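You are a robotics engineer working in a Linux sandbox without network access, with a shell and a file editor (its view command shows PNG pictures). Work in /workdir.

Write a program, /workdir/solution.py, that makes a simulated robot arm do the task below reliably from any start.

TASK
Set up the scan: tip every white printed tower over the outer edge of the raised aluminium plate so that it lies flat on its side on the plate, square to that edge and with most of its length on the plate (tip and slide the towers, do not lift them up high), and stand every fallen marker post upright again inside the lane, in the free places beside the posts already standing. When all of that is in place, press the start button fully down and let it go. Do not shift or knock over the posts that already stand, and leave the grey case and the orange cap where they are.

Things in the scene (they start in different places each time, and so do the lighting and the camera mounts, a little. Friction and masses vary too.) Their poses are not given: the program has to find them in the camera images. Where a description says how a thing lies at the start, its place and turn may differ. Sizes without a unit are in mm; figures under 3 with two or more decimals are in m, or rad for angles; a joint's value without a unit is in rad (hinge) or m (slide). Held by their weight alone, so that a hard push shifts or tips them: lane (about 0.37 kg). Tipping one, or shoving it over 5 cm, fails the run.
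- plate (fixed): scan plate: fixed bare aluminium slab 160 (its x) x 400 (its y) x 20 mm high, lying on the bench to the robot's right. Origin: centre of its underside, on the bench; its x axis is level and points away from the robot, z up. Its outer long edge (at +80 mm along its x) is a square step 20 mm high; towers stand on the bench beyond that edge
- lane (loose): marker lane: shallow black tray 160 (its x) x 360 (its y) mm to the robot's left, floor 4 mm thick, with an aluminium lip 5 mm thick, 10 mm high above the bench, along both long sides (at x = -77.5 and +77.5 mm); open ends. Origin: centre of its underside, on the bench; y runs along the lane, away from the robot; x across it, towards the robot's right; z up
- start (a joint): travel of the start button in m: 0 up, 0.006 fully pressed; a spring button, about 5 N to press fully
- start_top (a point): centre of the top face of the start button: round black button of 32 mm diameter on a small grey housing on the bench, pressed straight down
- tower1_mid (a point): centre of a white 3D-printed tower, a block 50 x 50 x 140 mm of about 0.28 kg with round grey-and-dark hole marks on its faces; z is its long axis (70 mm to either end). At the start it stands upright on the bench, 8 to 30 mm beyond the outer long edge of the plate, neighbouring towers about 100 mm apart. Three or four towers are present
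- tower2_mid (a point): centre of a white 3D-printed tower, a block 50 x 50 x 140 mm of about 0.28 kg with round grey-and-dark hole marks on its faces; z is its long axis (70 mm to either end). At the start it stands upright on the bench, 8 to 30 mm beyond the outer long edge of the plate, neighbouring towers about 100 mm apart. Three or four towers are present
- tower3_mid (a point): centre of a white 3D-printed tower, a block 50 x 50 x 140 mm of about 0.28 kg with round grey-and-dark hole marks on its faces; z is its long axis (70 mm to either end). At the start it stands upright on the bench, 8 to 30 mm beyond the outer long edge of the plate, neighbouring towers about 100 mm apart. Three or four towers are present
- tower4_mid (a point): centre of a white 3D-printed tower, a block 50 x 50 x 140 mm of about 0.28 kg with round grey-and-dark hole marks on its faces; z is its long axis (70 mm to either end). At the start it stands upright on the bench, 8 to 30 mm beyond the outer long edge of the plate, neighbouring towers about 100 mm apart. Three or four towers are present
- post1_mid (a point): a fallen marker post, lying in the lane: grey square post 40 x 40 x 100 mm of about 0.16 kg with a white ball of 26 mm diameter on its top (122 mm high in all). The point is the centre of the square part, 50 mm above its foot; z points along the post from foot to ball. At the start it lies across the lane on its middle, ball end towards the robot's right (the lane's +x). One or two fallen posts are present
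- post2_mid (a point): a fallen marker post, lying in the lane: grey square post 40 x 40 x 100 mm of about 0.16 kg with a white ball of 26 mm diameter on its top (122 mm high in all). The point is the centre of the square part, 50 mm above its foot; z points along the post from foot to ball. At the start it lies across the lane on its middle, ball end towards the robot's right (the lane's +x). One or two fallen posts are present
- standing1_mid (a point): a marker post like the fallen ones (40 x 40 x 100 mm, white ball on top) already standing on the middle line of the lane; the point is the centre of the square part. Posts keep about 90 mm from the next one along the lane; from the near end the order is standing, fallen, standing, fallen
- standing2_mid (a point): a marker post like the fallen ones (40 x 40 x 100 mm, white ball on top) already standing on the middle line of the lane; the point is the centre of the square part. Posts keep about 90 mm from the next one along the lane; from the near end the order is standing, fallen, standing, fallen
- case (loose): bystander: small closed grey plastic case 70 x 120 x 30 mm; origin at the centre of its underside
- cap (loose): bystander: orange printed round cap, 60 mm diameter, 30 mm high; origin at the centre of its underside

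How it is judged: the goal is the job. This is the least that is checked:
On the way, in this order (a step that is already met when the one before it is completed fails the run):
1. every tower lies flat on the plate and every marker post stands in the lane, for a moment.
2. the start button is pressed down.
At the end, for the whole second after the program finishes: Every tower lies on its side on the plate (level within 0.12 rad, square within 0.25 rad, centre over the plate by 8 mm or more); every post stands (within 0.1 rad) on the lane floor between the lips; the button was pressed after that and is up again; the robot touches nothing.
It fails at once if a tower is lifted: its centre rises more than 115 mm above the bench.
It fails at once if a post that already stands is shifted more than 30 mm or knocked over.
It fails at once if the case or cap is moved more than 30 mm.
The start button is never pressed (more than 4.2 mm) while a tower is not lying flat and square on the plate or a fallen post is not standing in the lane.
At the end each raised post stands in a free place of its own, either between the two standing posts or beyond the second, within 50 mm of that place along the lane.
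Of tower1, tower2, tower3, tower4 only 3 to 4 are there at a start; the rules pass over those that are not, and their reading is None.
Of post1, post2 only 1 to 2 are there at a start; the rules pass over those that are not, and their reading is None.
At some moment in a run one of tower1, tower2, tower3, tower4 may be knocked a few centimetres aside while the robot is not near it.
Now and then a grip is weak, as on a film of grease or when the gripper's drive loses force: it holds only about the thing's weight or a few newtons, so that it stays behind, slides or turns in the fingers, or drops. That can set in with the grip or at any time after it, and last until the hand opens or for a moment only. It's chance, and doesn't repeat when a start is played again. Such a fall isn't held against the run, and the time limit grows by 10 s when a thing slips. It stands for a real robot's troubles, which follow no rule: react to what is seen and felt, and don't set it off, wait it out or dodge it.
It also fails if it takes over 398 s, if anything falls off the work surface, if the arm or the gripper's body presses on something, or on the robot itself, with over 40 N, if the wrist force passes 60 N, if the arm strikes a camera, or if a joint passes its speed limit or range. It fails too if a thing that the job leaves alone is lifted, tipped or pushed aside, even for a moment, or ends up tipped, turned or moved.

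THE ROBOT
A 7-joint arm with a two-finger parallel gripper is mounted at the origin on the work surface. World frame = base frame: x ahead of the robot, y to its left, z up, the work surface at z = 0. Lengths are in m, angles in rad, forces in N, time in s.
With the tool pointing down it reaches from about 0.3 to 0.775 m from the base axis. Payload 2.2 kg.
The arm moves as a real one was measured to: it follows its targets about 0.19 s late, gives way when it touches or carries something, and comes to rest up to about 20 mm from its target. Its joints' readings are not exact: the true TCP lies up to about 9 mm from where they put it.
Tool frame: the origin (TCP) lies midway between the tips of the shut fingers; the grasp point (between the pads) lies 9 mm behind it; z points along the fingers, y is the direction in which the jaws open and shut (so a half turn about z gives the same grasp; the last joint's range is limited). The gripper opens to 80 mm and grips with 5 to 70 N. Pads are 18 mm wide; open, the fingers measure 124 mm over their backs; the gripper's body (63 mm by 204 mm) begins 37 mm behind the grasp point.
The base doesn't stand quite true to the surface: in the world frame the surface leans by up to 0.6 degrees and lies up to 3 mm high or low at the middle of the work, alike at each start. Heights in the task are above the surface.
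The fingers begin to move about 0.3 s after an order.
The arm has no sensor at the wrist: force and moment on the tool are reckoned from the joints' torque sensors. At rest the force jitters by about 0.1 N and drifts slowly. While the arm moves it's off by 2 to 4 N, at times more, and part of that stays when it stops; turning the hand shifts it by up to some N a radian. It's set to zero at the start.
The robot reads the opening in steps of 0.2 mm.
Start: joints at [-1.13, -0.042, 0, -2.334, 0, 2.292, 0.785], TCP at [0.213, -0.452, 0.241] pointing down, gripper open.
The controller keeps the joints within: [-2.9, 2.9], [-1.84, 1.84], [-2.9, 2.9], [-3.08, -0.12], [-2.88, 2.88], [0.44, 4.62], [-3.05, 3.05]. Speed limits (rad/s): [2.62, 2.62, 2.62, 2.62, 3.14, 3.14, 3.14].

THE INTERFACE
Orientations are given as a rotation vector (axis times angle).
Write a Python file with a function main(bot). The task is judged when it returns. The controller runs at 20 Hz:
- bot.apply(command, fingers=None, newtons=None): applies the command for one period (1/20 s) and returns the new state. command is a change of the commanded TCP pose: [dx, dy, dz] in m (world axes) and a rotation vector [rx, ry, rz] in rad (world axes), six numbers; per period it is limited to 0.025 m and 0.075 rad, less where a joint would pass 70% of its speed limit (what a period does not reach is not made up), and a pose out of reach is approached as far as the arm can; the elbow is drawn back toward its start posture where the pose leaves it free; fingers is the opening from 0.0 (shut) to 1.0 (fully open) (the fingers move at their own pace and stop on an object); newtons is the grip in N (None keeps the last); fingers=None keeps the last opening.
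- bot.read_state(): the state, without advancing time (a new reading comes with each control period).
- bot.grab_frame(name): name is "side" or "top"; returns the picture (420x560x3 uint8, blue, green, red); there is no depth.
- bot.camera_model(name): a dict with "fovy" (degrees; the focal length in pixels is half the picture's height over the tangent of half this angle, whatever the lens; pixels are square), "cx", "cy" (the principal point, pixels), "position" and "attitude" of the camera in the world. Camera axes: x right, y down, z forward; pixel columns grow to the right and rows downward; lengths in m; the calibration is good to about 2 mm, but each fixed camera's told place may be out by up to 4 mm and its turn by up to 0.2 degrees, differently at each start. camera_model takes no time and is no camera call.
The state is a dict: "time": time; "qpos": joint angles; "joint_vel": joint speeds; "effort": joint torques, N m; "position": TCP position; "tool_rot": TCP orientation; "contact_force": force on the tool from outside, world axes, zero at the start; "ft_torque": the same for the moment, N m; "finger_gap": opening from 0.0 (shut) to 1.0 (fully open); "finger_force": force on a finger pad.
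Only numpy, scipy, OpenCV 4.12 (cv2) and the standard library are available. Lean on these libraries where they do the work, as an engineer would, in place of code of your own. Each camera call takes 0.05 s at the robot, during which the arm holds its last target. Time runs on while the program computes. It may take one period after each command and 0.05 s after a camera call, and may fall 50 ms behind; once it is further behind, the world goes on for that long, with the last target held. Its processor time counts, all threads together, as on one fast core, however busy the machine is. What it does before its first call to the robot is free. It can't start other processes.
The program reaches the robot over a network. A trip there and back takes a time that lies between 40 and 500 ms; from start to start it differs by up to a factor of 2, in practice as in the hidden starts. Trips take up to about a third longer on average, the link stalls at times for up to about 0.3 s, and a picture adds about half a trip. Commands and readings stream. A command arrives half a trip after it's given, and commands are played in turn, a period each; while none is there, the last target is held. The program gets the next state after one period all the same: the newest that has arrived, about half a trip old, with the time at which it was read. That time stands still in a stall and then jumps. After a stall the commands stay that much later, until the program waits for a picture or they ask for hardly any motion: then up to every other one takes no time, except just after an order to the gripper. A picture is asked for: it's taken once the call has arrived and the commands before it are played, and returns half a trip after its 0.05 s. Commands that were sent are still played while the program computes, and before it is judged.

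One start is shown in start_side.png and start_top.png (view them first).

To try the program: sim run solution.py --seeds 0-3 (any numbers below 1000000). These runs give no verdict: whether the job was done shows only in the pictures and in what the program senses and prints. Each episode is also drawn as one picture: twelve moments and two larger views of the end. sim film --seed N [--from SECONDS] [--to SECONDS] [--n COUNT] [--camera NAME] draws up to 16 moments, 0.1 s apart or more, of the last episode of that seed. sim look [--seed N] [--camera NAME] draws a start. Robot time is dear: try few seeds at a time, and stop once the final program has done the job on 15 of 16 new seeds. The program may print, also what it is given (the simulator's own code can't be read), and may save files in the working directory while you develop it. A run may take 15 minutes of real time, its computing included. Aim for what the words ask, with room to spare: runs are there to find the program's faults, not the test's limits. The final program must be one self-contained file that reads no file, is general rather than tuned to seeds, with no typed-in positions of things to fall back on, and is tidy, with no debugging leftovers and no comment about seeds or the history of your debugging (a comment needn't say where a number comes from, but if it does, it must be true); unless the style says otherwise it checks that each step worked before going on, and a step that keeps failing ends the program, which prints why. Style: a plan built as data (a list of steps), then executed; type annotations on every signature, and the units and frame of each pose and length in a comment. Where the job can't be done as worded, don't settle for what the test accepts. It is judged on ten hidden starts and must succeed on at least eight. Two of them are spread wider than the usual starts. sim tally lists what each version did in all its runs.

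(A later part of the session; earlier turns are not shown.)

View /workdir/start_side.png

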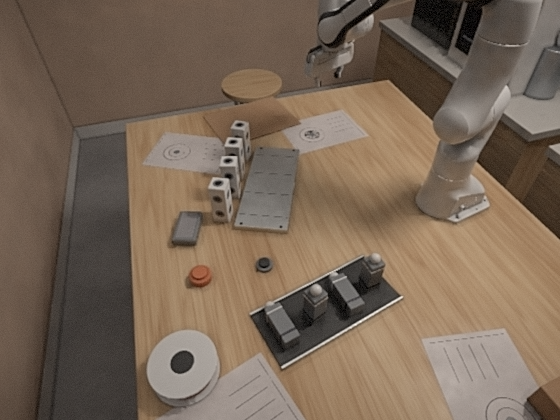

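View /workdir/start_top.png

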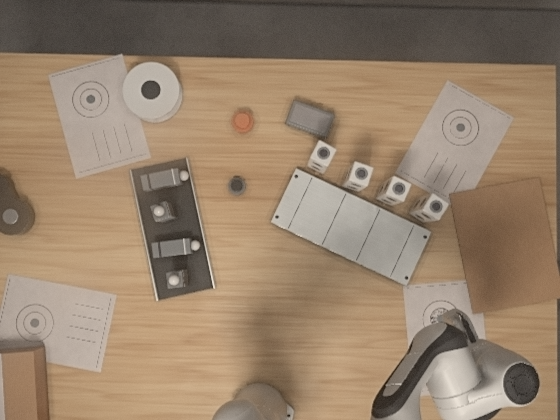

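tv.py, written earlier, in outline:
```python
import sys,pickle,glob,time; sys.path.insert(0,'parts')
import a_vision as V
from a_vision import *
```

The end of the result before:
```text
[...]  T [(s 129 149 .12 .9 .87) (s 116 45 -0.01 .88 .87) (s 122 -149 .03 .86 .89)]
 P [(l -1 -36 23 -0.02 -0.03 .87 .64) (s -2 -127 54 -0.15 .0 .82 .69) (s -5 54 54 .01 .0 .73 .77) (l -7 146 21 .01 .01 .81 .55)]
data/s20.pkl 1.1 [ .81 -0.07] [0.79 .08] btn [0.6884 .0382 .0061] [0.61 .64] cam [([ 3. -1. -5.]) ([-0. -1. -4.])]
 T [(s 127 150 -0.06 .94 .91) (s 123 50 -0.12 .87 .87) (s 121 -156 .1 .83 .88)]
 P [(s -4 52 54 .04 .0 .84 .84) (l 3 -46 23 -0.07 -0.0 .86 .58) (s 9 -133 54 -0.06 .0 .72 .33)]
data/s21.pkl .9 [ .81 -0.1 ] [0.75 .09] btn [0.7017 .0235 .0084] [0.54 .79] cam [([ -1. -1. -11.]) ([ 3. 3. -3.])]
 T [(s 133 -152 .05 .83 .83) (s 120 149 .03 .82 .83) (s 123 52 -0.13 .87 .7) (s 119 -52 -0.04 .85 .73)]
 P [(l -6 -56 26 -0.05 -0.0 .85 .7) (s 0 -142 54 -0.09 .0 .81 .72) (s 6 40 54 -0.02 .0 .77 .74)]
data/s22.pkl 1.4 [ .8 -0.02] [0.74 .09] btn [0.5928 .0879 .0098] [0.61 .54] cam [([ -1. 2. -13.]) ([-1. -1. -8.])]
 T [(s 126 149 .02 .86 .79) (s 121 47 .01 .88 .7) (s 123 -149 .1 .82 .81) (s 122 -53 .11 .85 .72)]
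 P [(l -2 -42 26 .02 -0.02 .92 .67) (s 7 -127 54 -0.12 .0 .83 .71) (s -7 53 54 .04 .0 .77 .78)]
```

```bash
cd /workdir; cat > parts/b_arm.py <<'E'

# ----------------------------------------------------------------------------------- arm

PERIOD = 0.05         # s, of the controller
TIP_AHEAD = 0.009     # m, from the grasp point to the TCP
FULL_GAP = 0.080      # m, between the open pads
TURN_ARM = 0.20       # m of travel that count as one rad of turn
FORCE_LIMIT = 28.0    # N; more than this on the tool ends a move
FAST, BRISK, SLOW, CREEP = 0.30, 0.12, 0.045, 0.010  # m/s


@dataclass(frozen=True, eq=False)
class Hand:
    """A pose of the gripper with its jaws level."""
    point: Array       # m, bench: the grasp point
    yaw: float         # rad: heading of the tool's x, square to the jaws
    tilt: float = 0.0  # rad: how far the body leans from upright towards that heading

    @property
    def turn(self) -> Rotation:
        """Rotation from the tool frame to the bench frame."""
        return Rotation.from_euler("ZYX", (self.yaw, self.tilt, np.pi))

    def shifted(self, shift: Array) -> Hand:
        """The pose moved by a vector (m, bench)."""
        return replace(self, point=self.point + shift)

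    def at_height(self, height: float) -> Hand:
        """The pose moved straight up or down to a height (m) above the bench."""
        return replace(self, point=np.r_[self.point[:2], height])

    def backed(self, distance: float) -> Hand:
        """The pose drawn back along the fingers by a distance (m)."""
        return self.shifted(-distance * self.turn.apply(UP))


def half_turns(hand: Hand) -> int:
    """How many half turns of the tool bring the last joint nearest to mid-range."""
    return round((np.arctan2(hand.point[1], hand.point[0]) + np.pi / 4 - hand.yaw) / np.pi)


def unwound(path: Sequence[Hand]) -> list[Hand]:
    """The same grasps with the tool half-turned, all alike, to suit the last joint."""
    turns = half_turns(path[len(path) // 2])
    return [Hand(hand.point, hand.yaw + turns * np.pi, hand.tilt * (-1) ** turns) for hand in path]


class Arm:
    """Moves the hand along paths, correcting for the arm's sag and friction as it goes."""

    def __init__(self, bot: Any) -> None:
        self.bot = bot
        self.state = bot.read_state()
        self.offset = np.zeros(3)  # m: the arm's own reading of a point minus its bench place
        self.trim = np.zeros(6)    # m and rad, base: commanded minus wanted TCP pose
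        self.sent = self.measured()
        self.trail = deque([self.sent], maxlen=12)  # wanted TCP poses that the arm may still be at
        yaw, tilt, _ = self.sent[1].as_euler("ZYX")
        self.hand = Hand(self.sent[0], yaw, tilt).backed(TIP_AHEAD)  # the pose last asked for
        self.gap, self.newtons = FULL_GAP, 20.0

    def measured(self) -> tuple[Array, Rotation]:
        """The TCP's position (m) and orientation as read, base frame."""
        return np.array(self.state["position"]), Rotation.from_rotvec(self.state["tool_rot"])

    def grasp_point(self) -> Array:
        """Where the grasp point is, m, bench."""
        position, turn = self.measured()
        return position - TIP_AHEAD * turn.apply(UP) - self.offset

    def force(self) -> Array:
        """The force on the tool, N, base."""
        return np.array(self.state["contact_force"])

    def opening(self) -> float:
        """The gap between the pads, m."""
        return self.state["finger_gap"] * FULL_GAP

    def error(self, wanted: tuple[Array, Rotation]) -> Array:
        """A wanted TCP pose minus the measured one, m and rad, base."""
        position, turn = self.measured()
        return np.r_[wanted[0] - position, (wanted[1] * turn.inv()).as_rotvec()]

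    def tick(self, hand: Hand, gain: float = 0.0) -> None:
        """Ask for a pose for one period; the gain (1/s) trims away what lies off the path."""
        turn = hand.turn
        position = hand.point + TIP_AHEAD * turn.apply(UP) + self.offset
        goal = position + self.trim[:3], Rotation.from_rotvec(self.trim[3:]) * turn
        command = np.r_[goal[0] - self.sent[0], (goal[1] * self.sent[1].inv()).as_rotvec()]
        before = self.state["time"]
        self.state = self.bot.apply(command, self.gap / FULL_GAP, self.newtons)
        self.hand, self.sent = hand, goal
        self.trail.append((position, turn))
        if LOG is not None: LOG.append((position, turn.as_rotvec(), self.trim.copy(), gain, self.state))
        if gain and self.state["time"] > before:
            # Readings come late, so they are compared with the nearest recent pose.
            scale = np.array([1, 1, 1, TURN_ARM, TURN_ARM, TURN_ARM])
            error = min(map(self.error, self.trail), key=lambda e: np.linalg.norm(e * scale))
            self.trim += gain * PERIOD * np.clip(error, -0.008 / scale, 0.008 / scale)

    def wait(self, seconds: float, gain: float = 0.0) -> None:
        """Hold the pose."""
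        for _ in range(round(seconds / PERIOD)):
            self.tick(self.hand, gain)

    def follow(self, path: Sequence[Hand], speed: float, gain: float = 1.5,
               watch: Callable[[], None] | None = None) -> None:
        """Move smoothly through the poses at up to a speed (m/s), calling watch every period."""
        knots = np.array([np.r_[hand.point, hand.yaw, hand.tilt] for hand in [self.hand, *path]])
        steps = np.diff(knots, axis=0)
        lengths = np.maximum(np.linalg.norm(steps[:, :3], axis=1),
                             TURN_ARM * 1.3 * np.linalg.norm(steps[:, 3:], axis=1))
        along = np.r_[0, np.cumsum(lengths + 1e-9)]
        cruise = np.ones(int(along[-1] / speed / PERIOD) + 1)
        pace = np.convolve(cruise, np.hanning(8 + int(30 * speed)))
        for distance in np.cumsum(pace) / pace.sum() * along[-1]:
            pose = np.array([np.interp(distance, along, column) for column in knots.T])
            self.tick(Hand(pose[:3], *pose[3:]), gain)
            if watch:
                watch()

    def guarded(self, path: Sequence[Hand], speed: float, gain: float = 1.5) -> None:
        """Follow a path near things, giving up if the tool meets a hard resistance."""
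        def watch() -> None:
            if np.linalg.norm(self.force()) > FORCE_LIMIT:
                raise StepFailed(f"the hand met {np.linalg.norm(self.force()):.0f} N")

        self.follow(path, speed, gain, watch)

    def settle(self, tolerance: float = 0.0015) -> None:
        """Trim until the hand rests within a tolerance (m) of the pose, for 3 s at most."""
        for count in range(60):
            self.tick(self.hand, 1.8)
            error = self.error(self.trail[-1])
            if (count > 6 and np.linalg.norm(error[:3]) < tolerance
                    and np.linalg.norm(error[3:]) < 12 * tolerance):
                return

    def travel(self, goal: Hand, height: float = 0.23) -> None:
        """Swing round the base to above a pose, with the grasp point at a safe height (m)."""
        start, end = (np.array([np.hypot(*hand.point[:2]), np.arctan2(*hand.point[1::-1]),
                                hand.yaw, hand.tilt]) for hand in (self.hand, goal))
        arc = [Hand(np.array([r * np.cos(a), r * np.sin(a), height]), yaw, tilt)
               for r, a, yaw, tilt in np.linspace(start, end, 12)]
        self.follow(arc, FAST, gain=0.0)

    def set_fingers(self, gap: float, newtons: float) -> None:
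        """Order an opening (m) and a grip (N) and wait until the fingers have stopped."""
        self.gap, self.newtons = gap, newtons
        self.wait(0.5)
        recent = deque(maxlen=5)
        for _ in range(50):
            before = self.state["time"]
            self.tick(self.hand)
            if self.state["time"] > before:
                recent.append(self.opening())
            stopped = len(recent) == recent.maxlen and np.ptp(recent) < 0.0005
            if stopped and (abs(self.opening() - gap) < 0.002 or self.state["finger_force"] > 1):
                return

LOG = None
E
cat > mk.sh <<'E'
cat parts/a_vision.py parts/b_arm.py "$@"
E
cat > parts/x_exp2.py <<'E'
import pickle,glob
def main(bot):
    global LOG; LOG=[]
    arm=Arm(bot); names=('top','side')
    arm.travel(Hand(np.array([.057,-.47,.23]),-1.45))
    arm.wait(.5)
    pics=[bot.grab_frame(n) for n in names]; told=[told_camera(bot.camera_model(n),420) for n in names]
    views=[View.of(c,p) for c,p in zip(told,pics)]
    plate=find_slab(views[0],PLATE,-1);lane=find_slab(views[0],LANE,1)
    views=align_cameras(told,views,[plate,lane],7)
    tw=find_towers(views,plate);po=find_posts(views,lane)
    views=align_cameras(told,views,[refine(views,plate)]+tw+po,2); plate=refine(views,plate);lane=refine(views[:1],lane)
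    btn=find_button(views,lane)
    shots=[]
    def shot(h,name):
        h=unwound([h])[0]; arm.travel(h); arm.follow([h],BRISK); arm.settle(); row=[]
        for g in ((0,.08) if arm.gap<.04 else (.08,0)):
            if g!=arm.gap: arm.set_fingers(g,20)
            row.append((arm.state,[bot.grab_frame(n) for n in names]))
        shots.append((name,row)); print(name,np.round(arm.state['qpos'],2),round(arm.state['time'],1))
    def touch(p,yaw,name):
        h=unwound([Hand(p+UP*.025,yaw)])[0]; arm.gap=0; arm.travel(h); arm.follow([h],BRISK); arm.settle(); f0=arm.force(); out=[]
        for i in range(120):
            arm.tick(arm.hand.shifted(-UP*.0005)); f=arm.force()-f0
            if i%4==0: out.append(f"{(arm.hand.point[2]-.009)*1e3:.0f}/{(arm.grasp_point()[2]-.009)*1e3:.1f}/{f[2]:.1f}")
            if f[2]>13: break
        arm.wait(.8); print(name,*out,'end',round((arm.hand.point[2]-.009)*1e3,1),round((arm.grasp_point()[2]-.009)*1e3,1),np.round(arm.force()-f0,1))
        arm.follow([h],SLOW,0)
    shot(Hand(plate.at(.14,0,.23),plate.yaw+np.pi+.4,1.1),'plate out')
    touch(plate.at(0,0,.029),plate.yaw,'plate')
    shot(Hand(lane.at(0,.09,.21),lane.yaw-np.pi/2+.3,1.1),'lane out')
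    shot(Hand(lane.at(0,0.04,.2),lane.yaw,.75),'lane +')
    shot(Hand(lane.at(0,0.04,.2),lane.yaw,-.9),'lane -')
    arm.follow([arm.hand.at_height(.23)],BRISK)
    touch(btn.at(0,0,.035),lane.yaw+np.pi/2,'button')
    pickle.dump(dict(log=LOG,shots=shots,pics=pics,cams=[v.camera.__dict__ for v in views],told=[c.__dict__ for c in told]),open(f'data/e2_{len(glob.glob("data/e2*"))}.pkl','wb'))
E
sh mk.sh parts/x_exp2.py > exp2.py; time sim run exp2.py --seeds 0
```

```text
seed 0: ran (69.15 s, 1.97 s of it while the program computed)
  peaks (forces smoothed over 0.04 s; joint_speed as a share of its limit): {'wrist_N': 15.19, 'joint_speed': 0.7}
  printed:
    plate out [-0.56 -0.    0.08 -2.48  2.57  2.65 -1.98] 12.7
    plate 45/44.1/0.1 42/44.4/0.1 40/43.6/-0.3 38/41.5/-0.0 36/39.3/1.6 34/37.3/0.9 32/35.5/1.1 30/33.7/0.4 28/32.0/0.1 26/30.2/-0.1 24/28.4/0.6 22/26.8/0.6 20/26.6/4.1 18/26.6/5.8 16/26.5/7.3 14/26.5/8.8 12/26.4/10.5 10/26.4/11.7 8/26.4/13.0 end 8.5 26.3 [-3.6  5.  14.6]
    lane out [ 0.56  0.34 -0.19 -2.09  2.42  2.64 -1.81] 33.5
    lane + [ 0.07  0.41  0.22 -1.92  0.77  2.14 -1.45] 42.0
    lane - [ 0.95  0.47 -0.32 -1.93 -1.    2.04  0.03] 50.7
    button 50/50.6/1.2 48/50.6/-0.1 46/49.8/0.3 44/48.6/-0.1 42/47.7/-0.2 40/46.8/0.0 38/45.9/0.3 36/45.0/1.3 34/44.1/0.7 32/43.2/1.5 30/41.8/0.3 28/39.7/0.2 26/37.7/0.2 24/35.8/0.9 22/33.9/1.7 20/31.9/1.1 18/30.8/2.5 16/30.5/2.7 14/29.3/4.4 12/28.3/4.7 10/27.4/5.0 8/26.5/5.2 6/25.4/5.9 4/24.8/8.1 2/24.8/8.7 0/24.7/9.8 -2/24.7/10.9 -4/24.6/12.0 -6/24.6/13.2 end -5.5 24.5 [-4.5 -1.9 14.6]
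seed 0 drawn, picture: /workdir/pics/film_20_0.png
1 run

real	0m39.280s
user	0m0.030s
sys	0m0.004s
```

```bash
cd /workdir; cat > v2.py <<'E'
from tv import *
D=pickle.load(open(sys.argv[1],'rb')); cams=[Camera(**c) for c in D['cams']]
T=[]
for name,row in D['shots']:
  for s,pics in sorted(row,key=lambda r:r[0]['finger_gap']):
   for c,pic,n in zip(cams,pics,'ts'):
    if (name,n) in(('lane +','t'),('lane -','s')): continue
    r=Rotation.from_rotvec(s['tool_rot']);g=s['finger_gap']*.04
    u=c.project(s['position']+r.apply([0,0,-.02])).astype(int); K=7;H=30
    im=cv2.copyMakeBorder(pic,H,H,H,H,0)[u[1]:u[1]+2*H,u[0]:u[0]+2*H]
    im=cv2.resize(im,None,fx=K,fy=K,interpolation=cv2.INTER_CUBIC)
    for p in c.project(s['position']+r.apply([[x,y*g,z] for x in(-.009,.009) for y in(-1,1) for z in(0,-.018)])):
        cv2.circle(im,tuple(np.round((p-u+H+.5)*K-.5).astype(int)),2,(0,0,255),-1)
    T.append(im)
cv2.imwrite('pics/a.png',np.vstack([np.hstack(T[i*4:i*4+4]) for i in range(3)]))
E
python3 v2.py data/e2_0.pkl
```

View /workdir/pics/a.png

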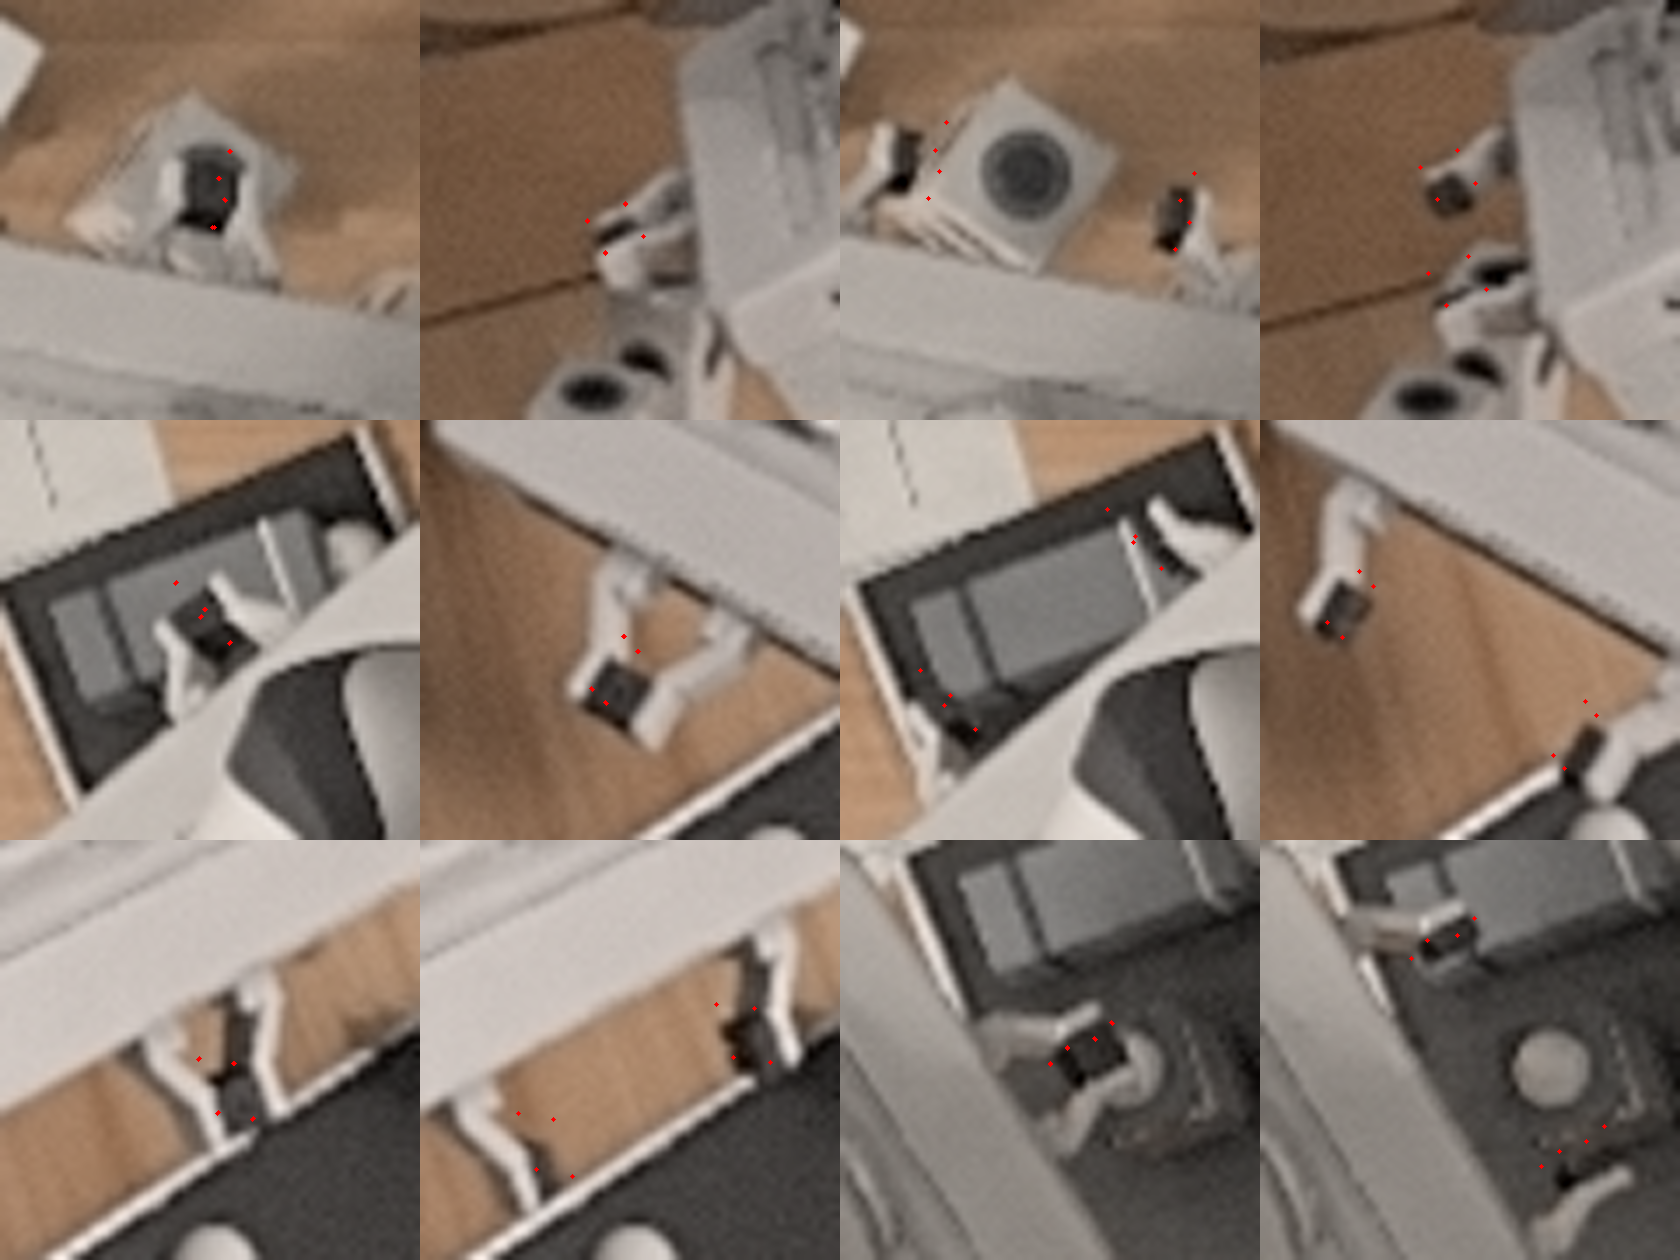

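```bash
cd /workdir; cat >> parts/a_vision.py <<'E'


PAD_BLOCK = np.array([0.018, 0.015, 0.018])  # m, tool: the dark block that the shut pads form


def box_corners(size: Array) -> Array:
    """The corners of a box about its centre, m."""
    return np.array(list(product((-0.5, 0.5), repeat=3))) * size


def find_pads(view: View, point: Array, turn: Rotation) -> tuple[Array, float]:
    """The pixel of the shut pads, expected near a grasp point (m, bench), and its support."""
    corners = view.camera.project(point + turn.apply(box_corners(PAD_BLOCK)))
    hull = cv2.convexHull(corners.astype(np.float32))[:, 0]
    probes = polygon(np.c_[hull, np.zeros(len(hull))], DARK, 1.0)
    normals = probes[:, 4:2:-1] * (1, -1)
    shifts = np.array(list(product(np.arange(-9, 9.1, 0.25), repeat=2)))  # px
    steps = view.contrast(probes[:, :2] + shifts[:, None], normals, probes[:, 6:])
    scores = np.tanh(steps / 0.8).mean(axis=1)
    return view.camera.project(point) + shifts[scores.argmax()], float(scores.max())
E
python3 - <<'E'
s=open('parts/x_exp2.py').read()
a=s.index("    shot(Hand(plate.at(.14")
s=s[:a]+'''    def cal(site,name,tilt=1.25):
        def clear(p):
            w=np.array(list(product(range(-12,13,3),repeat=2)))
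            return min((v.sample(v.camera.project(p)+w)[:,0]-np.median(v.channels[...,0])).min() for v in views)
        pts=[np.r_[site[:2]+d,.23] for d in product(np.arange(-.12,.121,.02),repeat=2)]
        p=max(pts,key=lambda p:min(clear(p),-.1)-np.linalg.norm((p-site)[:2])*.5)
        away=p-views[1].camera.position
        shot(Hand(p,np.arctan2(away[1],away[0]),tilt),name)
        s,pics=shots[-1][1][0]; pt=arm.grasp_point(); r=arm.measured()[1]
        F=[find_pads(View.of(v.camera,pc),pt,r) for v,pc in zip(views,pics)]
        fit=least_squares(lambda o:np.concatenate([v.camera.project(pt-o)-f[0] for v,f in zip(views,F)]),np.zeros(3))
        print(name,p.round(2),'offset',(fit.x*1e3).round(1),'res',fit.fun.round(1),[round(f[1],2) for f in F])
    arm.gap=0
    cal(plate.at(.04,0,0),'plate')
    touch(plate.at(0,0,.029),plate.yaw,'plate')
    cal(lane.at(0,.04,0),'lane')
    touch(lane.at(-.14,0.03,.009),lane.yaw,'bench')
'''+s[s.index("    pickle.dump"):]
s=s.replace("for g in ((0,.08) if arm.gap<.04 else (.08,0)):","for g in (0,):").replace("print(name,*out,'end'","print(name,'end'")
open('parts/x_exp2.py','w').write(s)
E
sh mk.sh parts/x_exp2.py > exp2.py; time sim run exp2.py --seeds 0-0;  sim run exp2.py --seeds 11-12; python3 - <<'E'
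s=open('v2.py').read()
s=s.replace("D=pickle.load(open(sys.argv[1],'rb')); cams=[Camera(**c) for c in D['cams']]\nT=[]\nfor name,row in D['shots']:","T=[]\nfor f in sys.argv[1:]:\n D=pickle.load(open(f,'rb')); cams=[Camera(**c) for c in D['cams']]\n for name,row in D['shots']:")
s=s.replace("    for p in c.project(s['position']+r.apply([[x,y*g,z] for x in(-.009,.009) for y in(-1,1) for z in(0,-.018)])):","    pt=s['position']+r.apply([0,0,-.009]);px,_=find_pads(View.of(c,pic),pt,r)\n    for p in c.project(pt+r.apply(box_corners(PAD_BLOCK)))+px-c.project(pt):")
open('v2.py','w').write(s)
E
python3 v2.py data/e2_[123].pkl
```

View /workdir/pics/a.png

```text
seed 0: ran (44.11 s, 2.7 s of it while the program computed)
  peaks (forces smoothed over 0.04 s; joint_speed as a share of its limit): {'wrist_N': 17.07, 'joint_speed': 0.71}
  printed:
    plate [-0.72  0.2  -0.06 -2.31  1.06  1.59 -1.78] 9.0
    plate [ 0.42 -0.16  0.23] offset [-2.8 -3.   2.6] res [ 0. -0.  0.  0.] [0.63, 0.61]
    plate end 20.0 27.1 [-6.2  1.3 15.4]
    lane [-0.15  0.62  0.47 -1.77  1.45  2.28 -1.5 ] 27.6
    lane [0.66 0.3  0.23] offset [-0.6  1.9  8.6] res [ 0. -0.  0.  0.] [0.62, 0.58]
    bench end -23.5 8.6 [-4.6 -2.5 15.9]
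seed 0 drawn, picture: /workdir/pics/film_21_0.png
1 run
seed 11: ran (42.97 s, 2.59 s of it while the program computed)
  peaks (forces smoothed over 0.04 s; joint_speed as a share of its limit): {'wrist_N': 19.22, 'joint_speed': 0.71}
  printed:
    plate [-1.01  0.55  0.27 -1.79  0.88  1.52 -1.62] 8.9
    plate [ 0.51 -0.24  0.23] offset [-1.2 -1.2  2.6] res [ 0.1 -0.2  0.2  0. ] [0.76, 0.43]
    plate end 6.0 28.1 [-5.7  3.1 15.4]
    lane [-0.54  0.98  0.99 -1.62  0.76  2.46 -1.19] 29.2
    lane [0.7  0.28 0.23] offset [2.7 1.6 7.5] res [ 0.  -0.2  0.1  0. ] [0.67, 0.52]
    bench end -18.0 8.6 [-6.6 -5.8 14.9]
seed 12: ran (41.38 s, 3.08 s of it while the program computed)
  peaks (forces smoothed over 0.04 s; joint_speed as a share of its limit): {'wrist_N': 18.76, 'joint_speed': 0.71}
  printed:
    plate [-1.12  0.52  0.23 -1.83  0.82  1.44 -1.69] 10.3
    plate [ 0.44 -0.29  0.23] offset [-2.1 -7.1  4.1] res [-0.   0.  -0.1 -0. ] [0.62, 0.56]
    plate end 8.0 27.9 [-6.7  4.  15.6]
    lane [-0.44  0.48  0.48 -1.98  1.34  2.09 -1.56] 27.2
    lane [0.62 0.16 0.23] offset [-0.1 -4.7 10.2] res [-0.   0.2 -0.2 -0. ] [0.65, 0.62]
    bench end -13.5 8.6 [-4.8 -4.2 15.6]
seed 11 drawn, picture: /workdir/pics/film_23_11.png
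seed 12 drawn, picture: /workdir/pics/film_23_12.png
2 run

real	0m25.120s
user	0m0.018s
sys	0m0.013s
```

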